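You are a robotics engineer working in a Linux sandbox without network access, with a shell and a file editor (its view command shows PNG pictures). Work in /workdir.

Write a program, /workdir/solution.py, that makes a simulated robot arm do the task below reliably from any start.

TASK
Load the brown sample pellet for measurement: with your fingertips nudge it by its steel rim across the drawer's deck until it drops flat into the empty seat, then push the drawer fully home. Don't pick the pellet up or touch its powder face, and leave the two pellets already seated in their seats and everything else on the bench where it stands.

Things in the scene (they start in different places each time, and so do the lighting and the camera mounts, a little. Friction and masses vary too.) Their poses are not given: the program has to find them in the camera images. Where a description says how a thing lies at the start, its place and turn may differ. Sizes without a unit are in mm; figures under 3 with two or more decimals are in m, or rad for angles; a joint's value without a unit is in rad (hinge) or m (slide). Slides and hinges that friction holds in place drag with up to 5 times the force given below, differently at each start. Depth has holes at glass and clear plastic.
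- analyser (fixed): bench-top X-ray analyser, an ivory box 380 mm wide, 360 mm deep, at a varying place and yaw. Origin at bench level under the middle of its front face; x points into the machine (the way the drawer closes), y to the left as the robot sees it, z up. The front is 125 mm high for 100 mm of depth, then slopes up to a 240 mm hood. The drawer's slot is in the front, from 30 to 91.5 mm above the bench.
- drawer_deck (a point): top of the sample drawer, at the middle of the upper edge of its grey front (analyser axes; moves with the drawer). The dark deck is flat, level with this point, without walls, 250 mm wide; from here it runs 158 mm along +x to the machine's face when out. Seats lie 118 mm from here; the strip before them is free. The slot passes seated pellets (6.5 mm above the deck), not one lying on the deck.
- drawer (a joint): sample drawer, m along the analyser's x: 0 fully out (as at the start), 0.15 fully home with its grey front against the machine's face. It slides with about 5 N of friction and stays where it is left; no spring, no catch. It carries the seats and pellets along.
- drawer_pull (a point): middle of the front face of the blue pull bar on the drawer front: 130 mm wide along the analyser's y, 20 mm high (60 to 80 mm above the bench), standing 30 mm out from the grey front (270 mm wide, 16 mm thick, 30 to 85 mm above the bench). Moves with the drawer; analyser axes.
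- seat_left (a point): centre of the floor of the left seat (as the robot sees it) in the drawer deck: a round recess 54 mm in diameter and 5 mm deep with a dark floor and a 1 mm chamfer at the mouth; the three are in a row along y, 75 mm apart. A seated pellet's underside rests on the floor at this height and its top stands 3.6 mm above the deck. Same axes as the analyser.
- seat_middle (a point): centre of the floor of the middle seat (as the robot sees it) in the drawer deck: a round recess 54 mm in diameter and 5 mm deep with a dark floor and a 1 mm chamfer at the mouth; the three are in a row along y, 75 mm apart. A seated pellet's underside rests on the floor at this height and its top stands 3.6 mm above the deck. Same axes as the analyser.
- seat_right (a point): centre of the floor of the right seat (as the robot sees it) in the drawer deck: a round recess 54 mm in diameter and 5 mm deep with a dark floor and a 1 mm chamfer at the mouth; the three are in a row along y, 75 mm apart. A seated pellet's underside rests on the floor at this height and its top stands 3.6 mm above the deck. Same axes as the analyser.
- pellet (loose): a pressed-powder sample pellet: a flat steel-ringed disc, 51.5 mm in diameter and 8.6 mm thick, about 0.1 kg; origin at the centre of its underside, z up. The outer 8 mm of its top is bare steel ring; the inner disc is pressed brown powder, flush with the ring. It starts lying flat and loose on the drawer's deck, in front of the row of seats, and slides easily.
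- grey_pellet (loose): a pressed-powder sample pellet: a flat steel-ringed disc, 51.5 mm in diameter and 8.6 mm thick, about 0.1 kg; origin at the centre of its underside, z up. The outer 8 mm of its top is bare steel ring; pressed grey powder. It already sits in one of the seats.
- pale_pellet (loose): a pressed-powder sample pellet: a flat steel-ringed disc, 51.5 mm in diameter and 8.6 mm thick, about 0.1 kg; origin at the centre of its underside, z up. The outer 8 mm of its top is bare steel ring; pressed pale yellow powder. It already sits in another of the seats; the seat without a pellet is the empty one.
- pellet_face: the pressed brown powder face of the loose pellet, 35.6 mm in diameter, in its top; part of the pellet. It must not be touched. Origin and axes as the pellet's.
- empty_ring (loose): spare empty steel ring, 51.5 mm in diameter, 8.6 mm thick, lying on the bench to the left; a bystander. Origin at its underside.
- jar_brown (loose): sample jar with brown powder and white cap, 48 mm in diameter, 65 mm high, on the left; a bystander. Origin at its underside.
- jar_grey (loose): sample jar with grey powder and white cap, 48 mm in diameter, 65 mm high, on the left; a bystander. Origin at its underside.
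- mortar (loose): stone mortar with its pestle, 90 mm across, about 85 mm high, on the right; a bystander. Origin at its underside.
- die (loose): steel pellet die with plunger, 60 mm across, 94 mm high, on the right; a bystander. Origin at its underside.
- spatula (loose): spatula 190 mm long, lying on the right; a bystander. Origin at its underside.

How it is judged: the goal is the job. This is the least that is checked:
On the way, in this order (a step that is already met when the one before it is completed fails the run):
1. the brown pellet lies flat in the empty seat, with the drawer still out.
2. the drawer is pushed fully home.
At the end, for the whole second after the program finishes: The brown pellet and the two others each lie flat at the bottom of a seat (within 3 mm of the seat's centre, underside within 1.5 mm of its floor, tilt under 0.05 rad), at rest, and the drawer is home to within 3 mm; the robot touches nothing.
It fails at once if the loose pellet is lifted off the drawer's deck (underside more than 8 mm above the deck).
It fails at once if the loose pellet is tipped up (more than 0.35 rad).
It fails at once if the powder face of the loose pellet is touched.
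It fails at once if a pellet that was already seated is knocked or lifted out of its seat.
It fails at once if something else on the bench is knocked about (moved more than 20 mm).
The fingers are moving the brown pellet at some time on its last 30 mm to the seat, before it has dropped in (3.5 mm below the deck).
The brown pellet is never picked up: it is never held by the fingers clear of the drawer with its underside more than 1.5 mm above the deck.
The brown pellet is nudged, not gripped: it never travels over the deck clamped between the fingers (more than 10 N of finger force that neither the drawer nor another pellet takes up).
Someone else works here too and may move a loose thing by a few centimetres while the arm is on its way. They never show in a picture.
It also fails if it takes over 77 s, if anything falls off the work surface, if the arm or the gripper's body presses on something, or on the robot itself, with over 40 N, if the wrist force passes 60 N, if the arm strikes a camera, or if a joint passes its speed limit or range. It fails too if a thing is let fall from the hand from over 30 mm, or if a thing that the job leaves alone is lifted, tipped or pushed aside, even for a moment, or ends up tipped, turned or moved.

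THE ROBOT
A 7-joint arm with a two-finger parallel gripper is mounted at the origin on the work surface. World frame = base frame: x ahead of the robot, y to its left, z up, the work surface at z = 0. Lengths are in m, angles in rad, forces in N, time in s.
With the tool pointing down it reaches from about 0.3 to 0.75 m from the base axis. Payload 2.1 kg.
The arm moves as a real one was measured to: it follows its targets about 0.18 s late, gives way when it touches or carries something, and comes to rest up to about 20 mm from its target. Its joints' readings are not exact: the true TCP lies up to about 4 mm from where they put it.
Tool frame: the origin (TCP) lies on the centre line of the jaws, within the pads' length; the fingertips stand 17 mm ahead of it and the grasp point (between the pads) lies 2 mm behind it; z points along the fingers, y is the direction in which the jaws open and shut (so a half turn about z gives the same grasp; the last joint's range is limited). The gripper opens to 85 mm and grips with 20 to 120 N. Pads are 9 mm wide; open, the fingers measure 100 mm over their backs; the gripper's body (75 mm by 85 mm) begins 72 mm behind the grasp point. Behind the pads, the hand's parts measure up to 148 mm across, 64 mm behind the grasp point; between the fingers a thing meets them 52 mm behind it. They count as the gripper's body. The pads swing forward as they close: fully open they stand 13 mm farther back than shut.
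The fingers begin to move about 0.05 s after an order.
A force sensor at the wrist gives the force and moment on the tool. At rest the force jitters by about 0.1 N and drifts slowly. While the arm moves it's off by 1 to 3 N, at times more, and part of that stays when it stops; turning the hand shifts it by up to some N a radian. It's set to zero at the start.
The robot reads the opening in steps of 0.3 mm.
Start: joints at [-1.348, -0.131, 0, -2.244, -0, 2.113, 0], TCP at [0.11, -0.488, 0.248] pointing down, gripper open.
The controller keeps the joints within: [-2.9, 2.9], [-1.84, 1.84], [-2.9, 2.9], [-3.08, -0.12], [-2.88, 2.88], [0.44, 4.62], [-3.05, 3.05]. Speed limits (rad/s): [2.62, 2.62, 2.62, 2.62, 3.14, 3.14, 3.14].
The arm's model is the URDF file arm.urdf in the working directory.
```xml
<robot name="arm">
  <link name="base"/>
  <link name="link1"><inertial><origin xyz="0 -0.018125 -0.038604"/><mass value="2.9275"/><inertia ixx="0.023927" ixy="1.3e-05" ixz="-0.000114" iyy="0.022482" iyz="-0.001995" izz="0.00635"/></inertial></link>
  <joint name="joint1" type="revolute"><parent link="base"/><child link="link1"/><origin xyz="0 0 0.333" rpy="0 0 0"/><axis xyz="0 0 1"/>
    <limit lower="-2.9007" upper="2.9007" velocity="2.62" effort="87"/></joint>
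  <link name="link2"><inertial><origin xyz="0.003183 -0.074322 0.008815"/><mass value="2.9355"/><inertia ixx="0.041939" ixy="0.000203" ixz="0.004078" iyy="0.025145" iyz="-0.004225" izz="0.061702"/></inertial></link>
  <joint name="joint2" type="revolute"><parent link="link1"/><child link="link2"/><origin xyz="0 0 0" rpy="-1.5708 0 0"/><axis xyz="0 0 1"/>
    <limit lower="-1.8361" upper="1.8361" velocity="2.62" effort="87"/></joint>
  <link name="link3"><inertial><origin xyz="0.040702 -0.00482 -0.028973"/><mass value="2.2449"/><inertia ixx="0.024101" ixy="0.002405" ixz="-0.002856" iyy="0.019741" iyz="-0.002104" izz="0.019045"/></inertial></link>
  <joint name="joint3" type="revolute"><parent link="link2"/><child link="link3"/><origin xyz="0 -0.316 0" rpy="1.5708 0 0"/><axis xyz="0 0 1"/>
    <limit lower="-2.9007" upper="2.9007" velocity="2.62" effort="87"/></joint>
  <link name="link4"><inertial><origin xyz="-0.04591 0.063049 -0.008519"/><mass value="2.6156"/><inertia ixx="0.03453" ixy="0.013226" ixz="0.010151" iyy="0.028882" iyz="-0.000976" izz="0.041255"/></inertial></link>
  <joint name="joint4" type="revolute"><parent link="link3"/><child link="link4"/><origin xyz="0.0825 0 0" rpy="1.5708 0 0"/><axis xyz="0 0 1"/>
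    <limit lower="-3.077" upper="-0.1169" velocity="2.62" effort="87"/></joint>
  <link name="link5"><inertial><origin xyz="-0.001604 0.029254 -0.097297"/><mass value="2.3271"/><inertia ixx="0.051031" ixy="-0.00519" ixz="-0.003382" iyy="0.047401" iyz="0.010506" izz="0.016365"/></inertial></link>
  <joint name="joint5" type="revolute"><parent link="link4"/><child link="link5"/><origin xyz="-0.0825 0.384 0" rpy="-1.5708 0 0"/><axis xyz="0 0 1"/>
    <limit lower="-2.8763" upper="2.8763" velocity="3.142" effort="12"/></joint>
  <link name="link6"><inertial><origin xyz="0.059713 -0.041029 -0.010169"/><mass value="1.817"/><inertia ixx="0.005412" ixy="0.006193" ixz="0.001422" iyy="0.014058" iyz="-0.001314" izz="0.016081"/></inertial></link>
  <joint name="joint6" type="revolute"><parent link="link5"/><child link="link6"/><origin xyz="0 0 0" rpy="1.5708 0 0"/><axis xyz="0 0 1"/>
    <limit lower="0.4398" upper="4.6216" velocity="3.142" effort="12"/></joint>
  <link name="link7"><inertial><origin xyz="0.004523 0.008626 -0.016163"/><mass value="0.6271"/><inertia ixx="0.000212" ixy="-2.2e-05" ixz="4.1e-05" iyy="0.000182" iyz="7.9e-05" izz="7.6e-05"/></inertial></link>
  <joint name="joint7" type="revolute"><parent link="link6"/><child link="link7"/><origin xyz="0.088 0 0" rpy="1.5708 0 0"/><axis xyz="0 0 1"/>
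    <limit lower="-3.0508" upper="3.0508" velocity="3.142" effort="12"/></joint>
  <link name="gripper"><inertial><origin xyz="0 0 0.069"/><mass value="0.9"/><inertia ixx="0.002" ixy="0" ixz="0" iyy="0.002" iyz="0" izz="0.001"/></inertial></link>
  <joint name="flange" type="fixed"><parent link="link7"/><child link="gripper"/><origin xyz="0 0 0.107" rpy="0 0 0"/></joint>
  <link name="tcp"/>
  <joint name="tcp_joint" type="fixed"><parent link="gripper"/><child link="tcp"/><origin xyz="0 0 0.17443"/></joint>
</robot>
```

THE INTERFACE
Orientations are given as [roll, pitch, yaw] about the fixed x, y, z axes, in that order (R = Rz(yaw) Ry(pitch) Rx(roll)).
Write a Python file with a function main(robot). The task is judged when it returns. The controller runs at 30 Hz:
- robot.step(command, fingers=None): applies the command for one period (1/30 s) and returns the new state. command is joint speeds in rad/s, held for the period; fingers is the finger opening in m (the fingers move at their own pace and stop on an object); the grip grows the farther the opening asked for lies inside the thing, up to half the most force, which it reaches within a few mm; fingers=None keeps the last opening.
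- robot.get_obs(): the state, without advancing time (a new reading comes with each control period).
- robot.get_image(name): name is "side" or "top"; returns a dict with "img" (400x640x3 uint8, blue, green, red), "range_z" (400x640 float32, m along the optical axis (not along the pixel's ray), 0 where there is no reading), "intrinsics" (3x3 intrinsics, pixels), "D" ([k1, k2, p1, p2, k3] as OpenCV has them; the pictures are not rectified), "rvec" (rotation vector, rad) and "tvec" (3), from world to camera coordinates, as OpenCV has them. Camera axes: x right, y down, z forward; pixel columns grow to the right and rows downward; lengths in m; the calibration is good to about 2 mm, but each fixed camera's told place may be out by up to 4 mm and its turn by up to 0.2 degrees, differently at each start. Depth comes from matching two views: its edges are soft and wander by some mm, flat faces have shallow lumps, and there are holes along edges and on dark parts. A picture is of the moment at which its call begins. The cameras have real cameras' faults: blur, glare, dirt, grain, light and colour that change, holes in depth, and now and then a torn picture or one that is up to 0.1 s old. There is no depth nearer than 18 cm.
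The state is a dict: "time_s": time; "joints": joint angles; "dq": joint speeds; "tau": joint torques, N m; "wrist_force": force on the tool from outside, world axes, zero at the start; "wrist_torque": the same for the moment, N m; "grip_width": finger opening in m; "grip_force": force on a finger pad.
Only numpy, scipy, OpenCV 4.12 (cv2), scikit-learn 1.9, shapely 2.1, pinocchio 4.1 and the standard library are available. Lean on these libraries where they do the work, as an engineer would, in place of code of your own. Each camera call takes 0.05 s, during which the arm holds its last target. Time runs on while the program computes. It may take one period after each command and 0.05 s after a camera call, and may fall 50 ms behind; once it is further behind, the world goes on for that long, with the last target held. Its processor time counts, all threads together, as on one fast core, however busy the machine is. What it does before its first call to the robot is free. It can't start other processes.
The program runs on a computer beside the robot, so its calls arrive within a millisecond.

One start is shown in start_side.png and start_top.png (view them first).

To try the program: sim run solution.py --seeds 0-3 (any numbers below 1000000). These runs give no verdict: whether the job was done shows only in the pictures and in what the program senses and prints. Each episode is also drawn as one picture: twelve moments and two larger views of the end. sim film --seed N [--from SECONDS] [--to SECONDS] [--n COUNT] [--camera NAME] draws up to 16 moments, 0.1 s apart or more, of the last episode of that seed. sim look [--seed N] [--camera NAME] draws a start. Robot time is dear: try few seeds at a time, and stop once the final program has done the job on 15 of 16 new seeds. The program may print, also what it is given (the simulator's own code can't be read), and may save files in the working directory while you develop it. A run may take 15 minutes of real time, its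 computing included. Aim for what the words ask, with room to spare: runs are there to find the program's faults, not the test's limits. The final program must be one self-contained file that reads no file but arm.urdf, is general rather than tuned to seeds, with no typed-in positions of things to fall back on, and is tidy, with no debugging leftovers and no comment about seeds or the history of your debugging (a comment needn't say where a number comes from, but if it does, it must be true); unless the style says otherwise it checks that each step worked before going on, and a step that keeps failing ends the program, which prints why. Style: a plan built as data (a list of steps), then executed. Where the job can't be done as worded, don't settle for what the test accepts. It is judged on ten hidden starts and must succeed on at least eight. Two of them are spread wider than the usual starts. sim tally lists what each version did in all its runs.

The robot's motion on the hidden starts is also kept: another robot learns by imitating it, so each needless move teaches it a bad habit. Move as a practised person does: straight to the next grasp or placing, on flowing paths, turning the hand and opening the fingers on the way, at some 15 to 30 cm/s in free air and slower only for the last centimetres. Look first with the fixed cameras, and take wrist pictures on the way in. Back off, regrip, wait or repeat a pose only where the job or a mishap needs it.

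View /workdir/start_side.png

View /workdir/start_top.png

```bash
cd /workdir; ls -la; sim --help; nproc; which python python3; python3 -V
```

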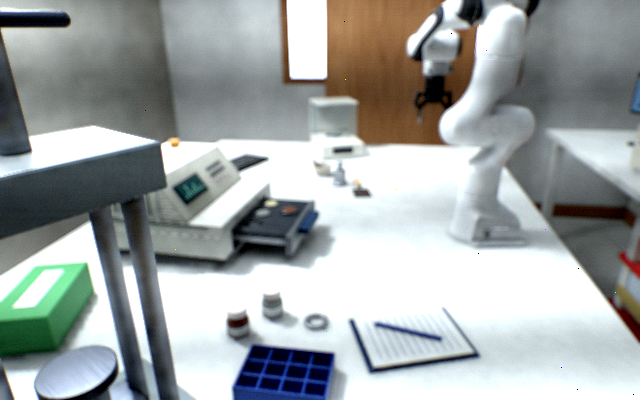

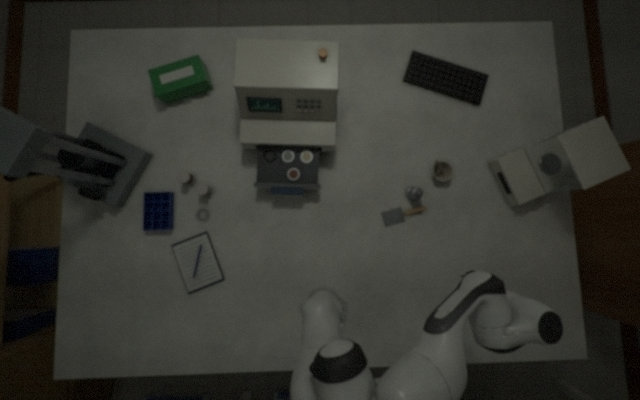

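```text
total 656
drwxr-xr-x  3 agent agent   4096 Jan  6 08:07 .
drwxr-xr-x 23 root  root    4096 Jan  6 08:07 ..
-rw-r--r--  1 agent agent   3549 Jan  1  1970 arm.urdf
drwxr-xr-x  2 agent agent   4096 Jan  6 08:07 pics
-rw-r--r--  1 agent agent 335322 Jan  1  1970 start_side.png
-rw-r--r--  1 agent agent 316024 Jan  1  1970 start_top.png
usage: sim [-h] {run,look,film,tally} ...

positional arguments:
  {run,look,film,tally}

options:
  -h, --help            show this help message and exit
4
/bin/python
/bin/python3
Python 3.13.15
```

```bash
cd /workdir; for c in run look film tally; do sim $c --help; done; ls pics; python3 -c "import matplotlib; print(matplotlib.__version__)"; sim tally
```

```text
usage: sim run [-h] [--seeds SEEDS] [--film] program

positional arguments:
  program

options:
  -h, --help     show this help message and exit
  --seeds SEEDS
  --film
usage: sim look [-h] [--seed SEED] [--camera CAMERA]

options:
  -h, --help       show this help message and exit
  --seed SEED
  --camera CAMERA
usage: sim film [-h] [--seed SEED] [--from START] [--to STOP] [--n N]
                [--camera CAMERA]

options:
  -h, --help       show this help message and exit
  --seed SEED
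  --from START
  --to STOP
  --n N
  --camera CAMERA
usage: sim tally [-h] [program]

positional arguments:
  program

options:
  -h, --help  show this help message and exit
no runs yet
Traceback (most recent call last):
  File "<string>", line 1, in <module>
    import matplotlib; print(matplotlib.__version__)
    ^^^^^^^^^^^^^^^^^
ModuleNotFoundError: No module named 'matplotlib'
```

```bash
cd /workdir; mkdir -p dev data; cat > dev/cap.py <<'E'
import pickle, glob, time
def main(robot):
    d={'top':[], 'side':[]}
    print(robot.get_obs())
    for i in range(6):
        d['top'].append(robot.get_image('top'))
    for i in range(3):
        d['side'].append(robot.get_image('side'))
    n=len(glob.glob('data/cap*.pkl'))
    import os
    pickle.dump(d,open('data/cap_%d.pkl'%(time.time_ns()),'wb'))
    for k in d: print({a:b for a,b in d[k][0].items() if a not in('img','range_z')})
E
time sim run dev/cap.py --seeds 0-3; ls data pics
```

```text
seed 0: ran (1.75 s)
  peaks (forces smoothed over 0.04 s; joint_speed as a share of its limit): {'wrist_N': 0.04, 'joint_speed': 0.0}
  printed:
    {'time_s': 0.0, 'joints': array([-1.34802355e+00, -1.31891950e-01,  4.54260978e-05, -2.24679330e+00,
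           -1.10765426e-07,  2.11247614e+00,  4.49439712e-05]), 'dq': array([-0.00080002, -0.00022972, -0.00083394, -0.00020568,  0.00045438,
            0.00107754, -0.00072899]), 'tau': array([ -0.03800273, -26.53650295,  -0.10794714,  23.53100707,
             0.68108324,   2.49786806,   0.06422247]), 'wrist_force': array([0., 0., 0.]), 'wrist_torque': array([-0.00328486, -0.00212477, -0.00494095]), 'grip_force': 0.0, 'grip_width': 0.085365}
    {'intrinsics': array([[289.15555556,   0.        , 321.63333333],
           [  0.        , 289.15555556, 196.1       ],
           [  0.        ,   0.        ,   1.        ]]), 'D': array([0., 0., 0., 0., 0.]), 'rvec': array([ 2.16093325, -2.17351122,  0.11940774]), 'tvec': array([0.0020447 , 0.47107569, 1.16813166])}
    {'intrinsics': array([[434.235,   0.   , 321.485],
           [  0.   , 434.235, 201.515],
           [  0.   ,   0.   ,   1.   ]]), 'D': array([0., 0., 0., 0., 0.]), 'rvec': array([ 0.25066137, -2.49218995,  1.73664995]), 'tvec': array([0.4586046 , 0.10879222, 1.30878972])}
seed 1: ran (1.75 s)
  peaks (forces smoothed over 0.04 s; joint_speed as a share of its limit): {'wrist_N': 0.04, 'joint_speed': 0.0}
  printed:
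    {'time_s': 0.0, 'joints': array([-1.34799488e+00, -1.31865675e-01,  5.44277127e-06, -2.24682184e+00,
            7.98825123e-06,  2.11255197e+00, -1.17250352e-05]), 'dq': array([-6.85360215e-04,  6.14877303e-05,  6.62082752e-04,  4.72673942e-04,
            5.52811260e-04,  4.82344722e-04, -5.04338624e-04]), 'tau': array([ -0.03266776, -26.49680571,  -0.08886323,  23.57826219,
             0.71644504,   2.51311458,   0.06360092]), 'wrist_force': array([0., 0., 0.]), 'wrist_torque': array([ 0.00487578, -0.01115555,  0.00330048]), 'grip_force': 0.0, 'grip_width': 0.085365}
    {'intrinsics': array([[289.15555556,   0.        , 321.63333333],
           [  0.        , 289.15555556, 196.1       ],
           [  0.        ,   0.        ,   1.        ]]), 'D': array([0., 0., 0., 0., 0.]), 'rvec': array([ 2.13892838, -2.18266678,  0.12573822]), 'tvec': array([0.02123059, 0.46921528, 1.18798484])}
    {'intrinsics': array([[434.235,   0.   , 321.485],
           [  0.   , 434.235, 201.515],
           [  0.   ,   0.   ,   1.   ]]), 'D': array([0., 0., 0., 0., 0.]), 'rvec': array([ 0.19444423, -2.48828004,  1.71222264]), 'tvec': array([0.46112811, 0.08652779, 1.32937166])}
seed 2: ran (1.75 s)
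  peaks (forces smoothed over 0.04 s; joint_speed as a share of its limit): {'wrist_N': 0.04, 'joint_speed': 0.0}
  printed:
    {'time_s': 0.0, 'joints': array([-1.34795629e+00, -1.31864694e-01,  2.38823692e-05, -2.24679597e+00,
           -2.32043828e-05,  2.11257497e+00,  7.38202586e-06]), 'dq': array([ 4.72908679e-04,  3.74345898e-04,  2.85377742e-04, -7.77330966e-04,
            4.56013008e-04,  8.22456598e-05, -7.46725414e-04]), 'tau': array([-3.87188846e-02, -2.65332433e+01, -1.48193894e-01,  2.35305741e+01,
            6.91958722e-01,  2.50056225e+00,  2.12836232e-02]), 'wrist_force': array([0., 0., 0.]), 'wrist_torque': array([ 0.00122795,  0.00640628, -0.0034891 ]), 'grip_force': 0.0, 'grip_width': 0.085365}
    {'intrinsics': array([[289.15555556,   0.        , 321.63333333],
           [  0.        , 289.15555556, 196.1       ],
           [  0.        ,   0.        ,   1.        ]]), 'D': array([0., 0., 0., 0., 0.]), 'rvec': array([ 2.19400086, -2.15837903,  0.1495899 ]), 'tvec': array([-0.00796288,  0.47311119,  1.19282475])}
    {'intrinsics': array([[434.235,   0.   , 321.485],
           [  0.   , 434.235, 201.515],
           [  0.   ,   0.   ,   1.   ]]), 'D': array([0., 0., 0., 0., 0.]), 'rvec': array([ 0.24707131, -2.49918432,  1.70671892]), 'tvec': array([0.46996998, 0.10786277, 1.33577267])}
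seed 3: ran (1.75 s)
  peaks (forces smoothed over 0.04 s; joint_speed as a share of its limit): {'wrist_N': 0.04, 'joint_speed': 0.0}
  printed:
    {'time_s': 0.0, 'joints': array([-1.34798410e+00, -1.31869853e-01, -4.75338838e-06, -2.24679923e+00,
            4.65754771e-05,  2.11253687e+00,  1.64225975e-05]), 'dq': array([ 6.36039262e-05,  5.29103176e-04, -3.39279651e-04, -5.94760944e-04,
            7.61177839e-05, -5.89960565e-04, -8.48981925e-04]), 'tau': array([ 1.58416395e-03, -2.65162912e+01, -1.27468401e-01,  2.34943204e+01,
            6.90926666e-01,  2.52360353e+00,  7.18858995e-02]), 'wrist_force': array([0., 0., 0.]), 'wrist_torque': array([-0.00324504, -0.00451119, -0.0068984 ]), 'grip_force': 0.0, 'grip_width': 0.085365}
    {'intrinsics': array([[289.15555556,   0.        , 321.63333333],
           [  0.        , 289.15555556, 196.1       ],
           [  0.        ,   0.        ,   1.        ]]), 'D': array([0., 0., 0., 0., 0.]), 'rvec': array([ 2.1993166 , -2.1495093 ,  0.07809392]), 'tvec': array([0.01683235, 0.45154737, 1.20591785])}
    {'intrinsics': array([[434.235,   0.   , 321.485],
           [  0.   , 434.235, 201.515],
           [  0.   ,   0.   ,   1.   ]]), 'D': array([0., 0., 0., 0., 0.]), 'rvec': array([ 0.2372936 , -2.47104357,  1.75869539]), 'tvec': array([0.44221573, 0.12314451, 1.33057544])}
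4 run
data:
cap_1799222873381148624.pkl
cap_1799222873409513344.pkl
cap_1799222873513599888.pkl
cap_1799222873825441432.pkl

pics:

real	0m8.005s
user	0m0.027s
sys	0m0.000s
```

```bash
cd /workdir; cat > dev/v.py <<'E'
import pickle,glob,cv2,numpy as np
rows=[]
for f in sorted(glob.glob('data/cap_*.pkl')):
    d=pickle.load(open(f,'rb'))
    t=d['top'][0]
    R=cv2.Rodrigues(t['rvec'])[0]; print(-R.T@t['tvec'], -cv2.Rodrigues(d['side'][0]['rvec'])[0].T@d['side'][0]['tvec'])
    def ortho(t,img,z=0.085):
        X,Y=np.meshgrid(0.75-np.arange(400)*.001,0.25-np.arange(480)*.00104,indexing='ij')
        P=np.stack([X,Y,np.full_like(X,z)],-1)@cv2.Rodrigues(t['rvec'])[0].T+t['tvec']
        K=t['intrinsics'];u=(P[...,0]/P[...,2]*K[0,0]+K[0,2]).astype('f4');v=(P[...,1]/P[...,2]*K[1,1]+K[1,2]).astype('f4')
        return cv2.remap(img,u,v,cv2.INTER_CUBIC if img.ndim==3 else cv2.INTER_NEAREST)
    m=np.mean([x['img'] for x in d['top']],0).astype('f4')
    a=ortho(t,t['img'].astype('f4'));b=ortho(t,m); g=230/np.percentile(b,98)
    v,u=np.mgrid[:400,:640];K=t['intrinsics'];z=t['range_z']
    P=(np.stack([(u-K[0,2])/K[0,0]*z,(v-K[1,2])/K[1,1]*z,z],-1)-t['tvec'])@R
    h=ortho(t,np.where(z>0,P[...,2],-1).astype('f4'))
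    c=cv2.applyColorMap(np.clip((h-.04)/.1*255,0,255).astype('u1'),cv2.COLORMAP_JET);c[h<-.5]=0
    s=d['side'][0]; sm=np.mean([x['img'] for x in d['side']],0).astype('f4')
    rows.append(np.hstack([np.clip(a*g,0,255),np.clip(b*g,0,255),c,np.clip(ortho(s,sm),0,255)]).astype('u1'))
cv2.imwrite('pics/v.png',np.vstack(rows))
E
python3 dev/v.py
```

View /workdir/pics/v.png

```text
[0.3507942  0.01342491 1.23902358] [0.21630607 1.27785638 0.54904013]
[0.33753176 0.03034767 1.23769133] [0.23194602 1.27315523 0.58486886]
[0.32785565 0.0124359  1.23461642] [0.23622588 1.27045608 0.56346595]
[0.34288812 0.00261832 1.21196904] [0.23671498 1.25591927 0.54928795]
```

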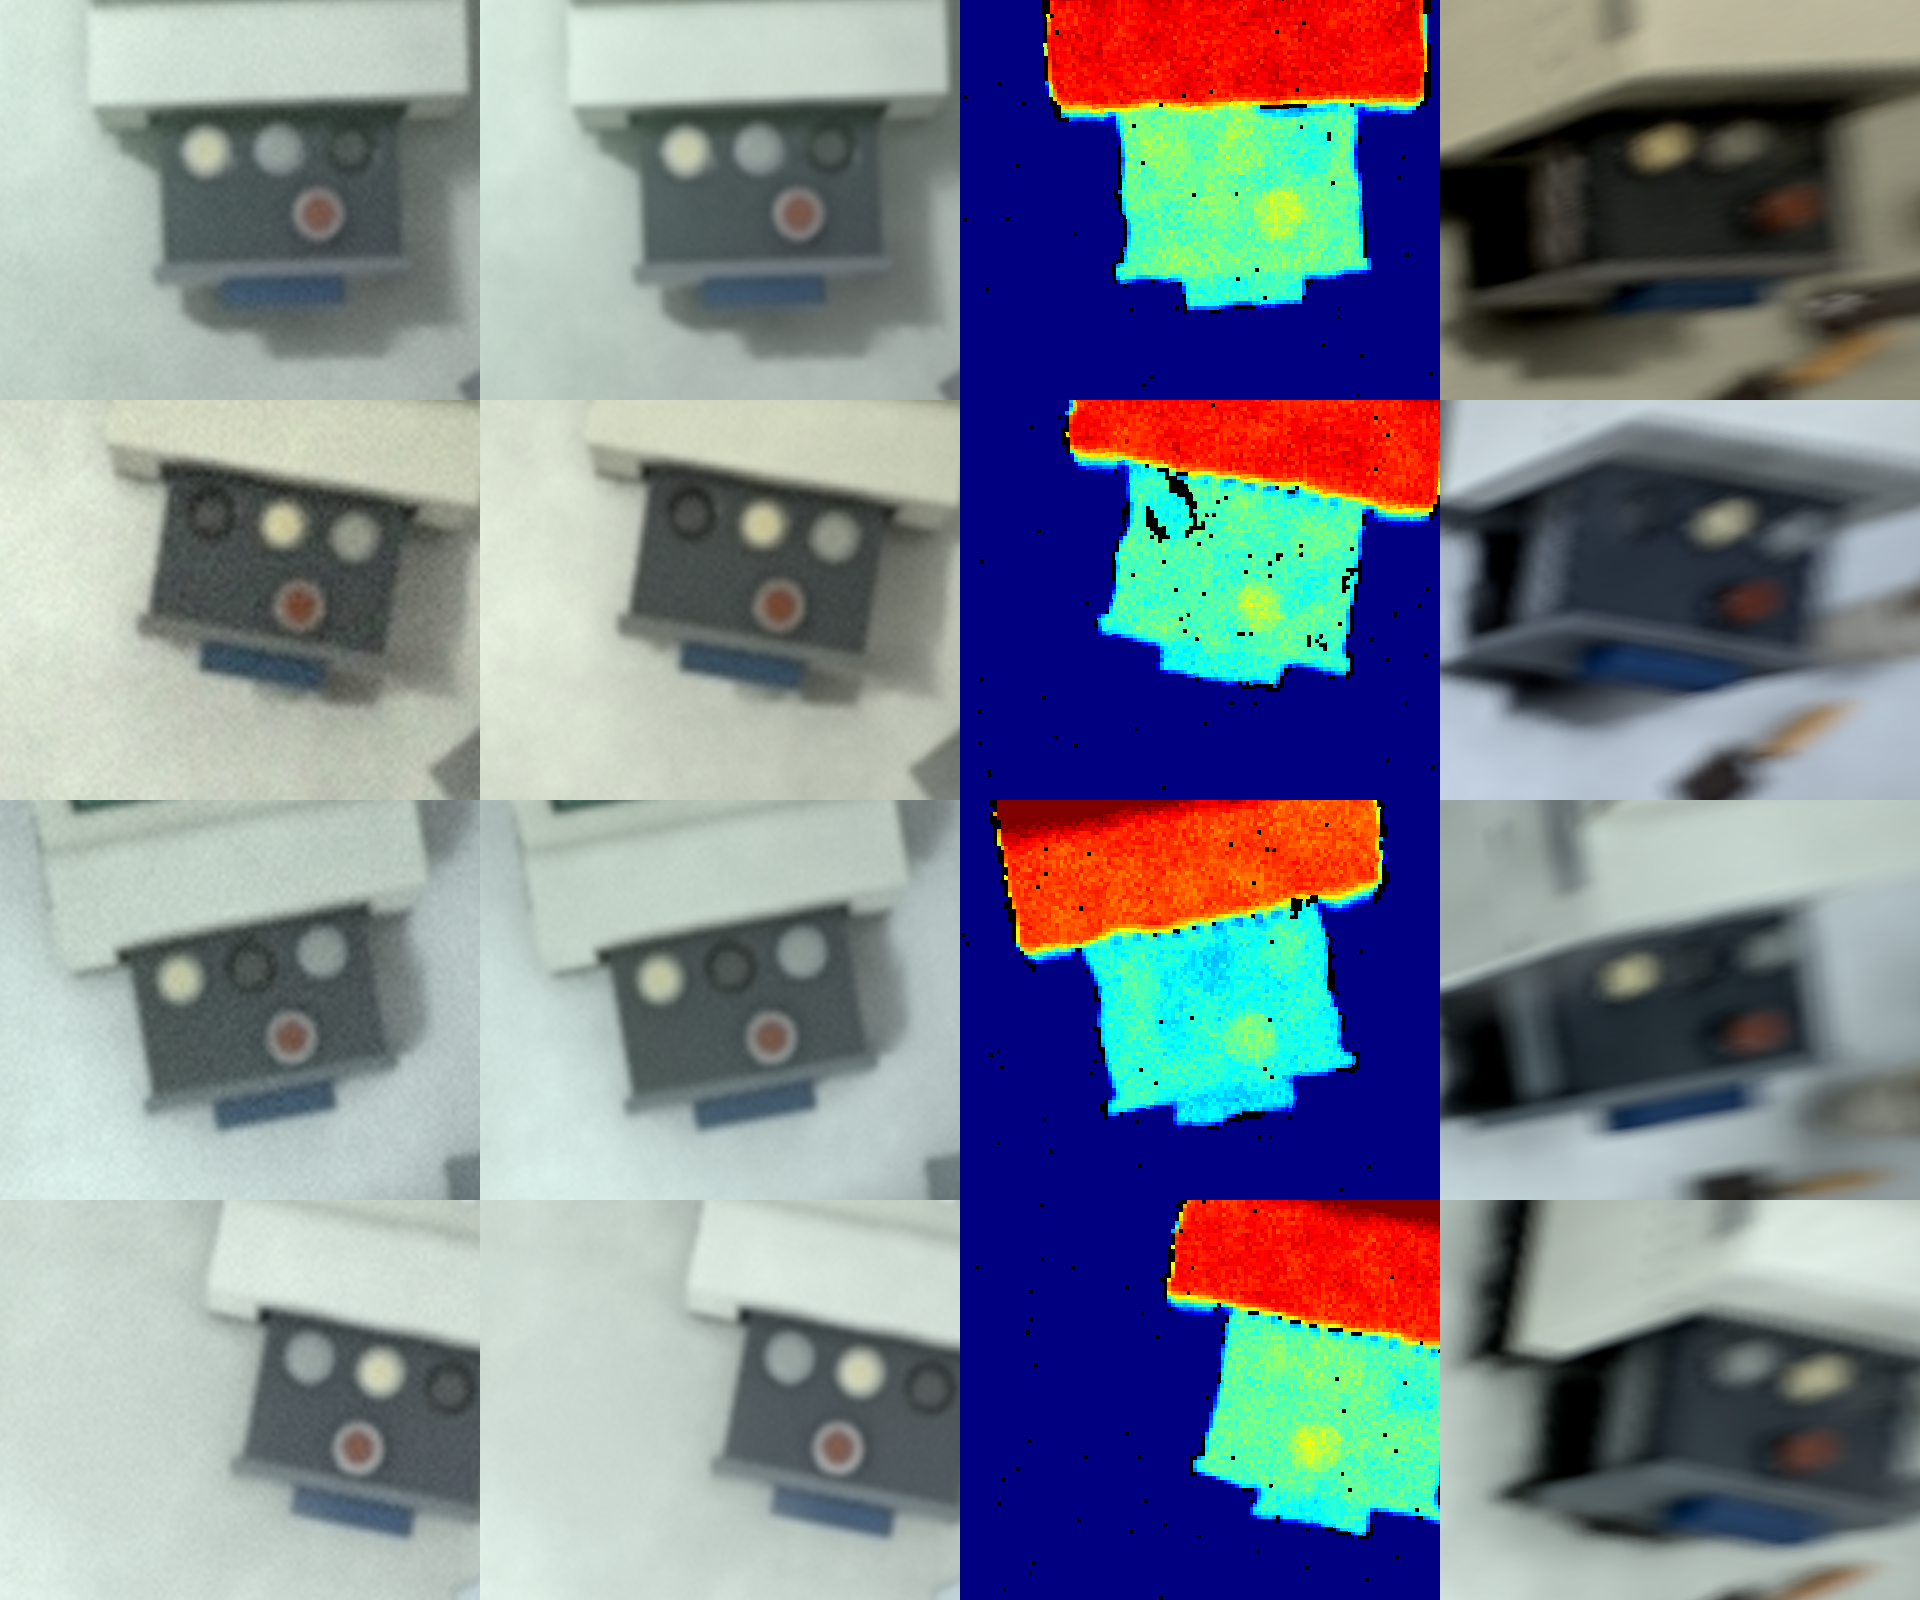

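```bash
cd /workdir; cat > dev/v2.py <<'E'
import pickle,glob,cv2,numpy as np
rows=[]
for f in sorted(glob.glob('data/cap_*.pkl')):
    d=pickle.load(open(f,'rb'))
    m=np.mean([x['img'] for x in d['top']],0).astype('f4')
    print([np.round(x['img'].mean((0,1)),1) for x in d['top']])
    c=m[110:215,260:390]; c=np.clip(c*220/np.percentile(c,98),0,255).astype('u1')
    rows.append(cv2.resize(c,None,fx=7,fy=7,interpolation=cv2.INTER_NEAREST))
cv2.imwrite('pics/v.png',np.vstack([np.hstack(rows[:2]),np.hstack(rows[2:4])]))
E
python3 dev/v2.py
cat > dev/k.py <<'E'
import pinocchio as pin,numpy as np
np.set_printoptions(precision=2,suppress=True)
m=pin.buildModelFromUrdf('arm.urdf');d=m.createData();f=m.getFrameId('tcp')
def RR(h,t):
    z=np.array([np.sin(t)*np.cos(h),np.sin(t)*np.sin(h),-np.cos(t)]);x=np.array([np.cos(t)*np.cos(h),np.cos(t)*np.sin(h),np.sin(t)])
    return np.c_[x,np.cross(z,x),z]
q0=np.array([0,-0.131,0,-2.244,0,2.113,0]);pin.framesForwardKinematics(m,d,q0);print(d.oMf[f])
def ik(p,R):
    q=q0.copy()
    for i in range(200):
        pin.framesForwardKinematics(m,d,q);T=d.oMf[f]
        e=np.r_[p-T.translation,pin.log3(R@T.rotation.T)];J=pin.computeFrameJacobian(m,d,q,f,pin.LOCAL_WORLD_ALIGNED)
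        Ji=np.linalg.pinv(J);q=q+.3*(Ji@e+(np.eye(7)-Ji@J)@((q0-q)*np.array([0,0,1,0,1,0,0])))
    return q,d.oMi[6].translation.copy()
for x in(.42,.46,.52,.6):
  for h,t in((0,15),(0,30),(45,30),(80,30)):
    q,w=ik(np.array([x,0,.1]),RR(np.radians(h),np.radians(t)));print(x,h,t,q,w)
E
python3 dev/k.py
```

View /workdir/pics/v.png

```text
[array([102.4, 107.3, 100.2]), array([102.3, 107.3, 100.2]), array([102.6, 107.6, 100.4]), array([102.9, 107.9, 100.8]), array([102.3, 107.3, 100.2]), array([104.2, 109.3, 102.1])]
[array([67. , 73.7, 71.6]), array([67.1, 73.9, 71.7]), array([67. , 73.7, 71.6]), array([67. , 73.8, 71.6]), array([67.2, 74. , 71.8]), array([67. , 73.7, 71.6])]
[array([75.5, 77.7, 71.7]), array([74.9, 77.1, 71.1]), array([75.5, 77.7, 71.7]), array([74.6, 76.8, 70.8]), array([75.8, 78.1, 72. ]), array([75.4, 77.6, 71.6])]
[array([107.2, 111.3, 104.9]), array([107.2, 111.3, 104.9]), array([106.7, 110.7, 104.3]), array([107.2, 111.3, 104.9]), array([107.2, 111.3, 104.9]), array([107.2, 111.3, 104.9])]
  R =
           1   9.5963e-07 -7.01962e-12
  9.5963e-07           -1  7.28346e-06
-3.06422e-14 -7.28346e-06           -1
  p =    0.500012 4.14136e-06    0.248153

0.42 0 15 [-0.   -0.19  0.   -2.88 -0.    2.95  0.  ] [ 0.26 -0.    0.35]
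0.42 0 30 [-0.   -0.13  0.   -3.06  0.    3.45 -0.  ] [0.2 0.  0.3]
0.42 45 30 [ 0.14 -0.17 -0.22 -2.81  1.2   2.76 -1.97] [ 0.28 -0.02  0.36]
0.42 80 30 [-0.2  -0.04 -0.03 -2.61  0.8   2.37 -2.27] [ 0.34 -0.08  0.37]
0.46 0 15 [-0.   -0.08  0.   -2.76 -0.    2.94  0.  ] [ 0.3  -0.    0.35]
0.46 0 30 [-0.   -0.04  0.   -2.94  0.    3.42 -0.  ] [0.24 0.   0.3 ]
0.46 45 30 [ 0.01 -0.06 -0.07 -2.69  1.21  2.73 -1.96] [ 0.32 -0.02  0.36]
0.46 80 30 [-0.26  0.06  0.05 -2.49  0.78  2.36 -2.23] [ 0.38 -0.08  0.37]
0.52 0 15 [-0.    0.06 -0.   -2.57 -0.    2.89  0.  ] [ 0.36 -0.    0.35]
0.52 0 30 [ 0.    0.08 -0.   -2.75  0.    3.36 -0.  ] [0.3 0.  0.3]
0.52 45 30 [-0.16  0.08  0.1  -2.51  1.13  2.72 -1.88] [ 0.38 -0.02  0.36]
0.52 80 30 [-0.35  0.2   0.17 -2.3   0.72  2.35 -2.15] [ 0.43 -0.08  0.37]
0.6 0 15 [ 0.    0.25 -0.   -2.29 -0.    2.8   0.  ] [ 0.44 -0.    0.35]
0.6 0 30 [ 0.    0.24 -0.   -2.49  0.    3.26 -0.  ] [0.38 0.   0.3 ]
0.6 45 30 [-0.46  0.28  0.4  -2.29  0.87  2.76 -1.66] [ 0.44 -0.03  0.35]
0.6 80 30 [-0.44  0.4   0.28 -2.03  0.59  2.32 -2.  ] [ 0.5  -0.09  0.36]
```

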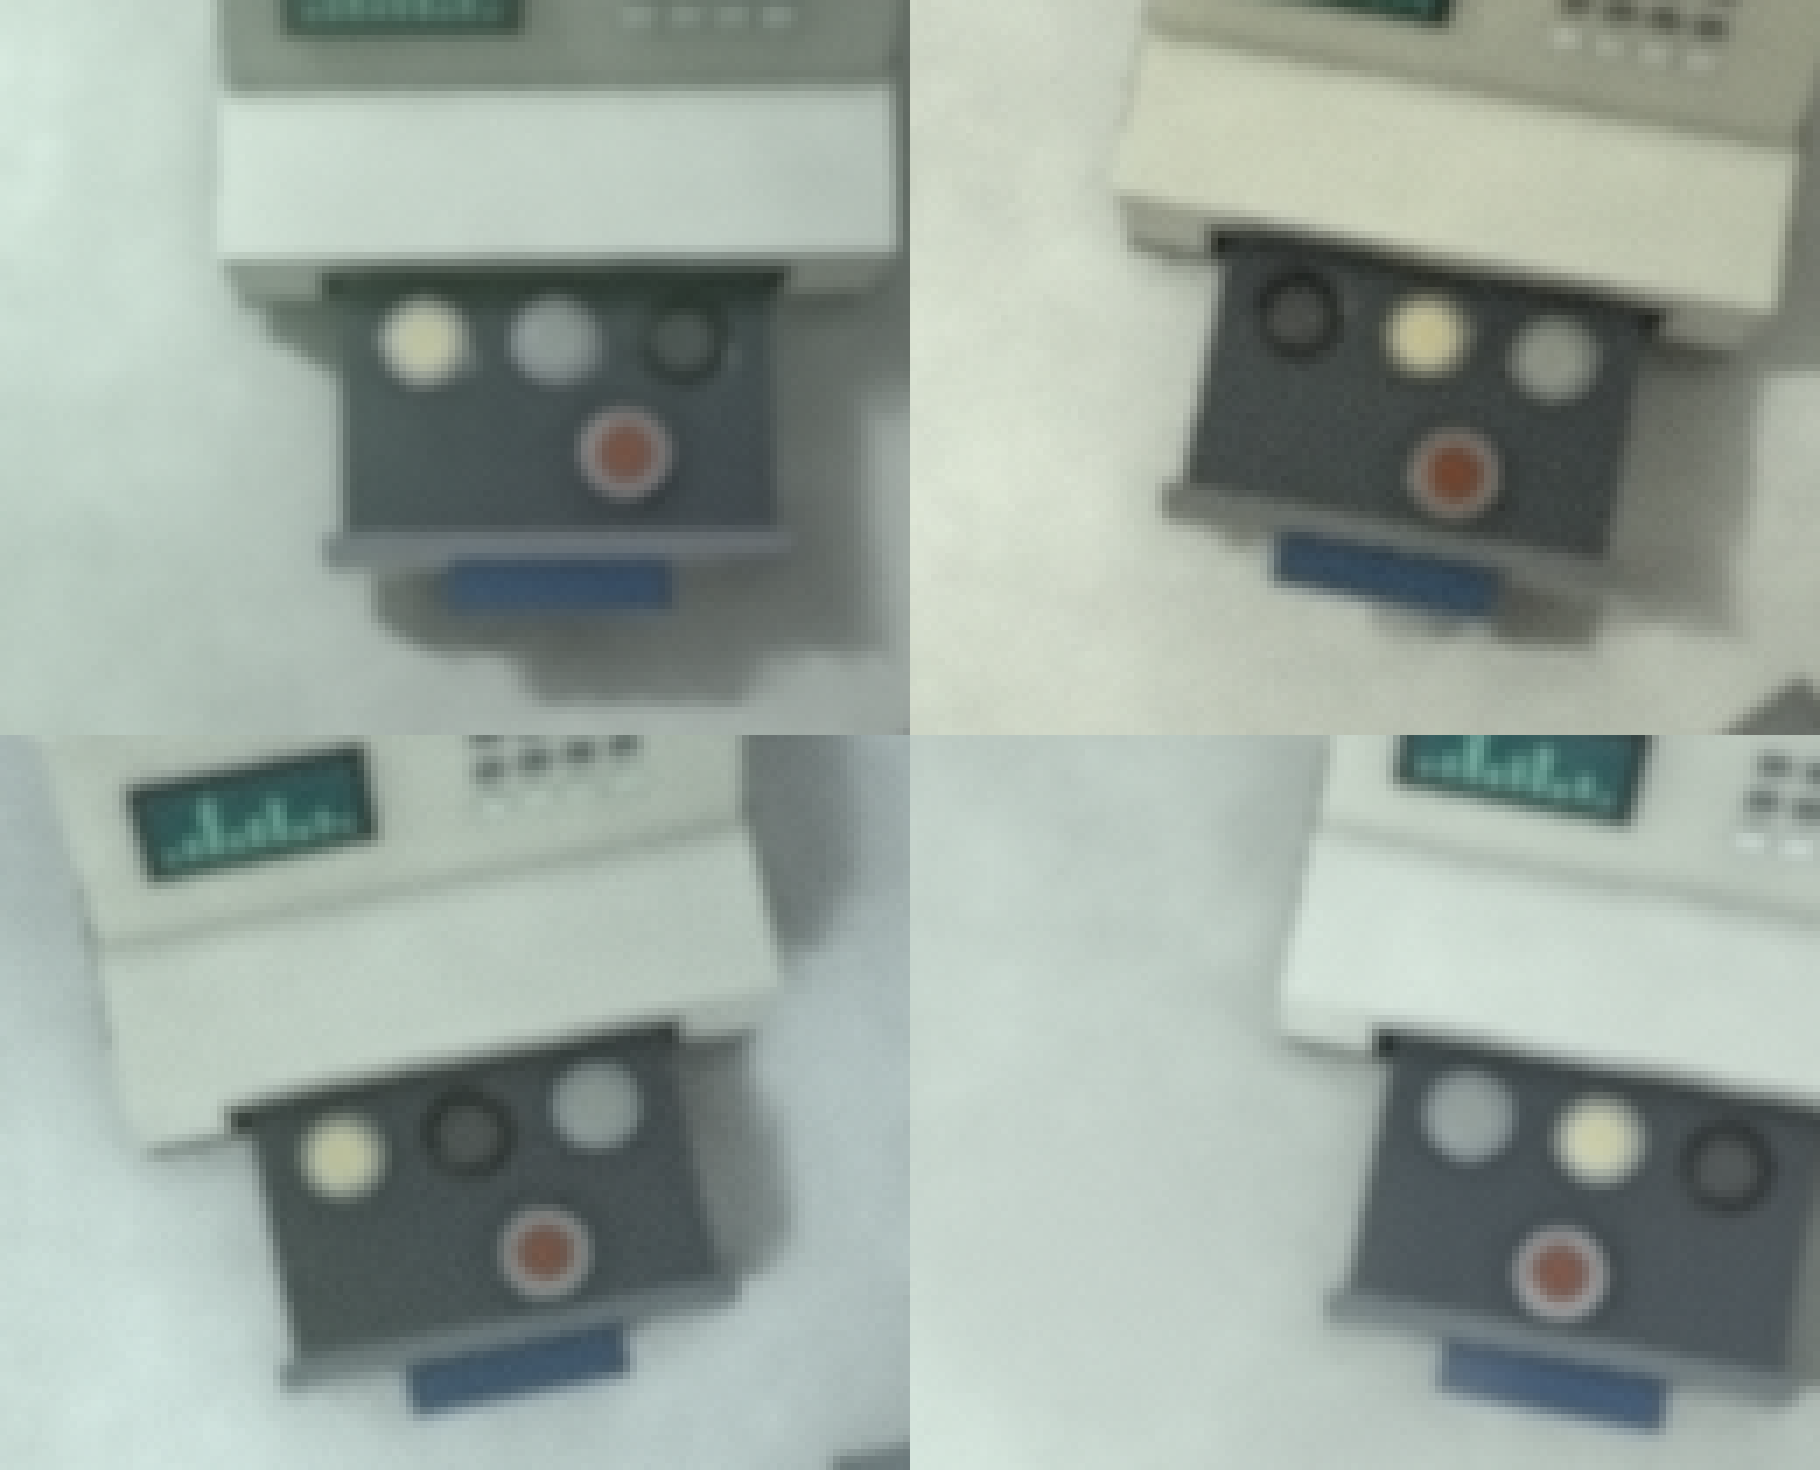

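```bash
cd /workdir; cat > dev/lib.py <<'E'
import cv2
import numpy as np
import pinocchio as pin
from scipy.optimize import least_squares
from scipy.special import ndtr
cv2.setNumThreads(1)
DECK_Z=0.085; SEAT_X=0.118; SEAT_YS=(0.075,0.0,-0.075); PELLET_R=0.02575; FACE_R=0.0178; PELLET_H=0.0086; SEAT_DEPTH=0.005
def rot2(a):
    return np.array([[np.cos(a), -np.sin(a)], [np.sin(a), np.cos(a)]])
class Camera:
    def __init__(self, shot):
        K = shot["intrinsics"]; self.R = cv2.Rodrigues(np.asarray(shot["rvec"], float))[0]
        self.origin = -self.R.T @ np.ravel(shot["tvec"])
        v,u=np.mgrid[:400,:640]
        n=cv2.undistortPoints(np.stack([u,v],-1).reshape(-1,1,2).astype('f4'),K,shot['D']).reshape(400,640,2)
        self.rays=np.dstack([n,np.ones((400,640))])@self.R
        self.shot=shot
    def patch(self, centre, z, radius):
        s=self.shot
        u,v=np.rint(cv2.projectPoints(np.array([[*centre,z]]),s['rvec'],s['tvec'],s['intrinsics'],s['D'])[0].ravel()).astype(int)
        n=int(radius*s['intrinsics'][0,0]/(self.origin[2]-z)*1.3)+2
        rows,cols=np.mgrid[v-n:v+n+1,u-n:u+n+1].reshape(2,-1)
        r=self.rays[rows,cols]; xy=self.origin[:2]+r[:,:2]*((z-self.origin[2])/r[:,2:])
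        k=np.linalg.norm(xy-centre,axis=1)<radius
        return (rows[k],cols[k]),xy[k]
def coarse(cam,depth):
    cell=0.005; P=cam.origin+cam.rays[depth>0]*depth[depth>0][:,None]
    lo=np.array([0.1,-0.7]); shape=(180,280)
    ij=np.floor((P[:,:2]-lo)/cell).astype(int); ok=((ij>=0)&(ij<shape)).all(1)
    H=np.full(shape,-1.,'f4'); np.maximum.at(H,tuple(ij[ok].T),P[ok,2].astype('f4'))
    cls=lambda H:np.dstack([abs(H-z)<.018 for z in(0,.083,.125)]).astype('f4')
    I=cls(H); g=np.stack(np.mgrid[-48:49,-48:49],-1)*cell; best=[]
    for yaw in np.radians(np.arange(-45,46,3)):
        x,y=np.moveaxis(g@rot2(yaw),-1,0); x=x+SEAT_X;y=abs(y)
        T=np.full(x.shape,-1.)
        T[(x>-.07)&(x<.158)&(y<.19)]=0
        T[(x>-.008)&(x<.158)&(y<.125)|(abs(x)<.008)&(y<.135)|(x>-.038)&(x<0)&(y<.065)]=.083
        T[(x>.158)&(x<.25)&(y<.19)]=.125
        T=cls(T); S=cv2.matchTemplate(I,T,cv2.TM_CCORR)/T.sum()
        i=np.unravel_index(S.argmax(),S.shape); best.append((S.max(),yaw,lo+(np.array(i)+48.5)*cell))
    return max(best,key=lambda b:b[0])
def fit_disc(cam,img,c,z,radii,reach):
    for _ in range(2):
        idx,xy=cam.patch(c,z,reach); val=img[idx].astype(float).reshape(len(xy),-1)
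        def solve(p):
            r=np.linalg.norm(xy-p[:2],axis=1)
            A=np.column_stack([ndtr((R-r)/p[2]) for R in radii]+[np.ones(len(r)),xy-c])
            k=np.linalg.lstsq(A,val,rcond=None)[0]; return (A@k-val).ravel(),k
        f=least_squares(lambda p:solve(p)[0],[*c,.003],x_scale=.001,method='lm',xtol=1e-5,max_nfev=60)
        c=f.x[:2]
    return c,solve(f.x)[1],f.x[2],f.fun.std()
def redness(img):
    img=img.astype('f4'); return img[...,2]-img[...,1]
def survey(shots):
    cam=Camera(shots[0]); img=np.median([s['img'] for s in shots],0)
    sc,yaw,mid=coarse(cam,shots[-1]['range_z'])
    fits=[fit_disc(cam,img,mid+rot2(yaw)@[0,y],DECK_Z+.0036,(FACE_R,PELLET_R),.034) for y in SEAT_YS]
    e=int(np.argmin([f[1][1].mean() for f in fits]))
    fits[e]=fit_disc(cam,img,fits[e][0],DECK_Z-.004,(FACE_R,.027),.034)
    C=np.array([f[0] for f in fits]); d=C[0]-C[2]; yaw2=np.arctan2(-d[0],d[1]); m2=C.mean(0)
    red=cv2.GaussianBlur(redness(img),(0,0),2.)
    idx,xy=cam.patch(m2-rot2(yaw2)@[.06,0],DECK_Z+PELLET_H,.12); c=xy[red[idx].argmax()]
    b=fit_disc(cam,img,c,DECK_Z+PELLET_H,(FACE_R,PELLET_R),.034)
    return dict(cam=cam,sc=sc,yaw0=yaw,mid0=mid,yaw=yaw2,mid=m2,C=C,e=e,fits=fits,b=b,img=img)
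model=pin.buildModelFromUrdf('arm.urdf');data=model.createData();TCP=model.getFrameId('tcp')
def RR(h,t):
    z=np.array([np.sin(t)*np.cos(h),np.sin(t)*np.sin(h),-np.cos(t)]);x=np.array([np.cos(t)*np.cos(h),np.cos(t)*np.sin(h),np.sin(t)])
    return np.c_[x,np.cross(z,x),z]
def fk(q):
    pin.framesForwardKinematics(model,data,q);T=data.oMf[TCP];return T.translation+.017*T.rotation[:,2],T.rotation.copy()
def ik(p,R,q,n=3,k=0):
    p=p-.017*R[:,2]
    for i in range(n):
        pin.framesForwardKinematics(model,data,q);T=data.oMf[TCP]
        e=np.r_[p-T.translation,pin.log3(R@T.rotation.T)];J=pin.computeFrameJacobian(model,data,q,TCP,pin.LOCAL_WORLD_ALIGNED)
        Ji=np.linalg.pinv(J);q=q+(.3 if k else 1)*(Ji@e+k*(np.eye(7)-Ji@J)@(-q*np.array([0,0,1,0,1,0,0])))
    return q
E
cat > dev/t1.py <<'E'
import sys;sys.path.insert(0,'dev')
from lib import *
import pickle,glob,time
np.set_printoptions(precision=2,suppress=True)
for f in sorted(glob.glob('data/cap_*.pkl')):
    d=pickle.load(open(f,'rb'))
    t=time.time();s=survey(d['top'][:4]);print('t',time.time()-t,s['sc'],s['yaw0'],s['yaw'],s['mid0']*1e3,s['mid']*1e3,s['e'])
    L=lambda p:((p-s['mid'])@rot2(s['yaw'])+[SEAT_X,0])*1e3
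    for f in s['fits']+[s['b']]: print('  ',L(f[0]),f[1][:3].ravel(),round(f[2]*1e3,2),round(f[3],2))
    r=np.array([L(fit_disc(s['cam'],redness(x['img']),s['b'][0],.0936,(FACE_R,),.027)[0]) for x in d['top']]);print('  red',r.mean(0),r.std(0))
    r=np.array([L(fit_disc(s['cam'],x['img'],s['b'][0],.0936,(FACE_R,PELLET_R),.034)[0]) for x in d['top']]);print('  full',r.mean(0),r.std(0))
    r=np.array([L(fit_disc(s['cam'],x['img'],s['C'][s['e']],.081,(FACE_R,.027),.034)[0]) for x in d['top']]);print('  seat',r.mean(0),r.std(0))
E
python3 dev/t1.py
```

```text
t 0.26518893241882324 0.9303704 0.0 0.041777096854479084 [597.5 -42.5] [601.45 -38.87] 2
   [118.33  74.49] [16.52 34.33 37.43 62.64 62.38 65.08 56.9  61.32 51.06] 4.7 3.98
   [117.35   0.06] [14.47 17.37 16.02 46.28 44.62 45.87 58.5  60.93 51.71] 4.02 4.27
   [118.33 -74.55] [ 28.1   27.35  27.93 -21.75 -20.   -19.32  61.33  63.56  54.49] 5.01 4.41
   [ 50.18 -38.63] [-47.8  -38.13 -15.56  53.28  53.06  57.36  57.09  56.1   49.7 ] 4.1 2.55
  red [ 50.35 -38.44] [0.21 0.07]
  full [ 50.18 -38.62] [0.03 0.04]
  seat [118.36 -74.42] [0.13 0.14]
t 0.24438905715942383 0.9097265 -0.15707963267948966 -0.16103671945950462 [622.5 -42.5] [625.01 -43.16] 0
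   [117.85  75.61] [ 19.83  20.36  20.67 -20.43 -20.01 -19.11  38.17  39.54  36.77] 4.87 2.49
   [118.3   -0.15] [24.24 35.96 39.31 23.09 28.15 29.25 30.69 33.22 30.7 ] 3.55 2.14
   [117.85 -75.46] [13.59 16.04 16.43 24.24 26.53 26.17 30.12 31.77 29.21] 3.7 1.74
   [ 40.15 -30.16] [-35.2  -29.15 -11.53  34.41  35.76  37.33  28.94  30.57  28.42] 4.56 1.94
  red [ 39.85 -29.75] [0.33 0.28]
  full [ 40.1  -30.13] [0.24 0.09]
  seat [117.82  75.67] [0.09 0.16]
t 0.2371838092803955 0.92124206 0.20943951023931956 0.183273271985955 [582.5  -7.5] [583.54 -10.25] 1
   [118.12  74.68] [20.06 31.56 33.77 28.52 31.15 31.08 39.35 40.89 35.2 ] 3.7 1.53
   [117.75   0.29] [ 17.43  17.49  17.58 -16.72 -15.6  -14.73  43.81  44.06  39.23] 4.28 1.62
   [118.12 -74.98] [ 6.26  8.4   8.22 31.95 32.26 30.83 39.99 39.95 34.82] 3.41 1.78
   [ 39.56 -28.14] [-42.9  -36.69 -19.19  46.45  46.32  46.06  38.51  38.26  33.06] 4.41 1.81
  red [ 39.54 -27.98] [0.09 0.13]
  full [ 39.54 -28.12] [0.06 0.04]
  seat [117.77   0.33] [0.24 0.21]
t 0.23860692977905273 0.9224758 -0.15707963267948966 -0.19628863953946205 [ 577.5 -142.5] [ 577.27 -144.55] 2
   [118.1   74.63] [ 8.86 12.01 11.67 47.29 48.13 46.98 56.55 54.71 47.93] 3.88 1.89
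   [117.8    0.13] [22.23 38.52 41.99 47.1  51.74 51.42 56.49 55.36 49.42] 3.55 2.22
   [118.1  -74.76] [ 23.68  23.92  23.91 -22.49 -20.99 -19.54  61.53  59.71  54.38] 4.27 1.65
   [38.85  8.29] [-60.84 -52.68 -28.97  66.07  66.56  67.14  57.14  54.8   48.91] 4.04 3.26
  red [38.83  8.54] [0.07 0.09]
  full [38.84  8.3 ] [0.02 0.03]
  seat [118.09 -74.66] [0.13 0.13]
```

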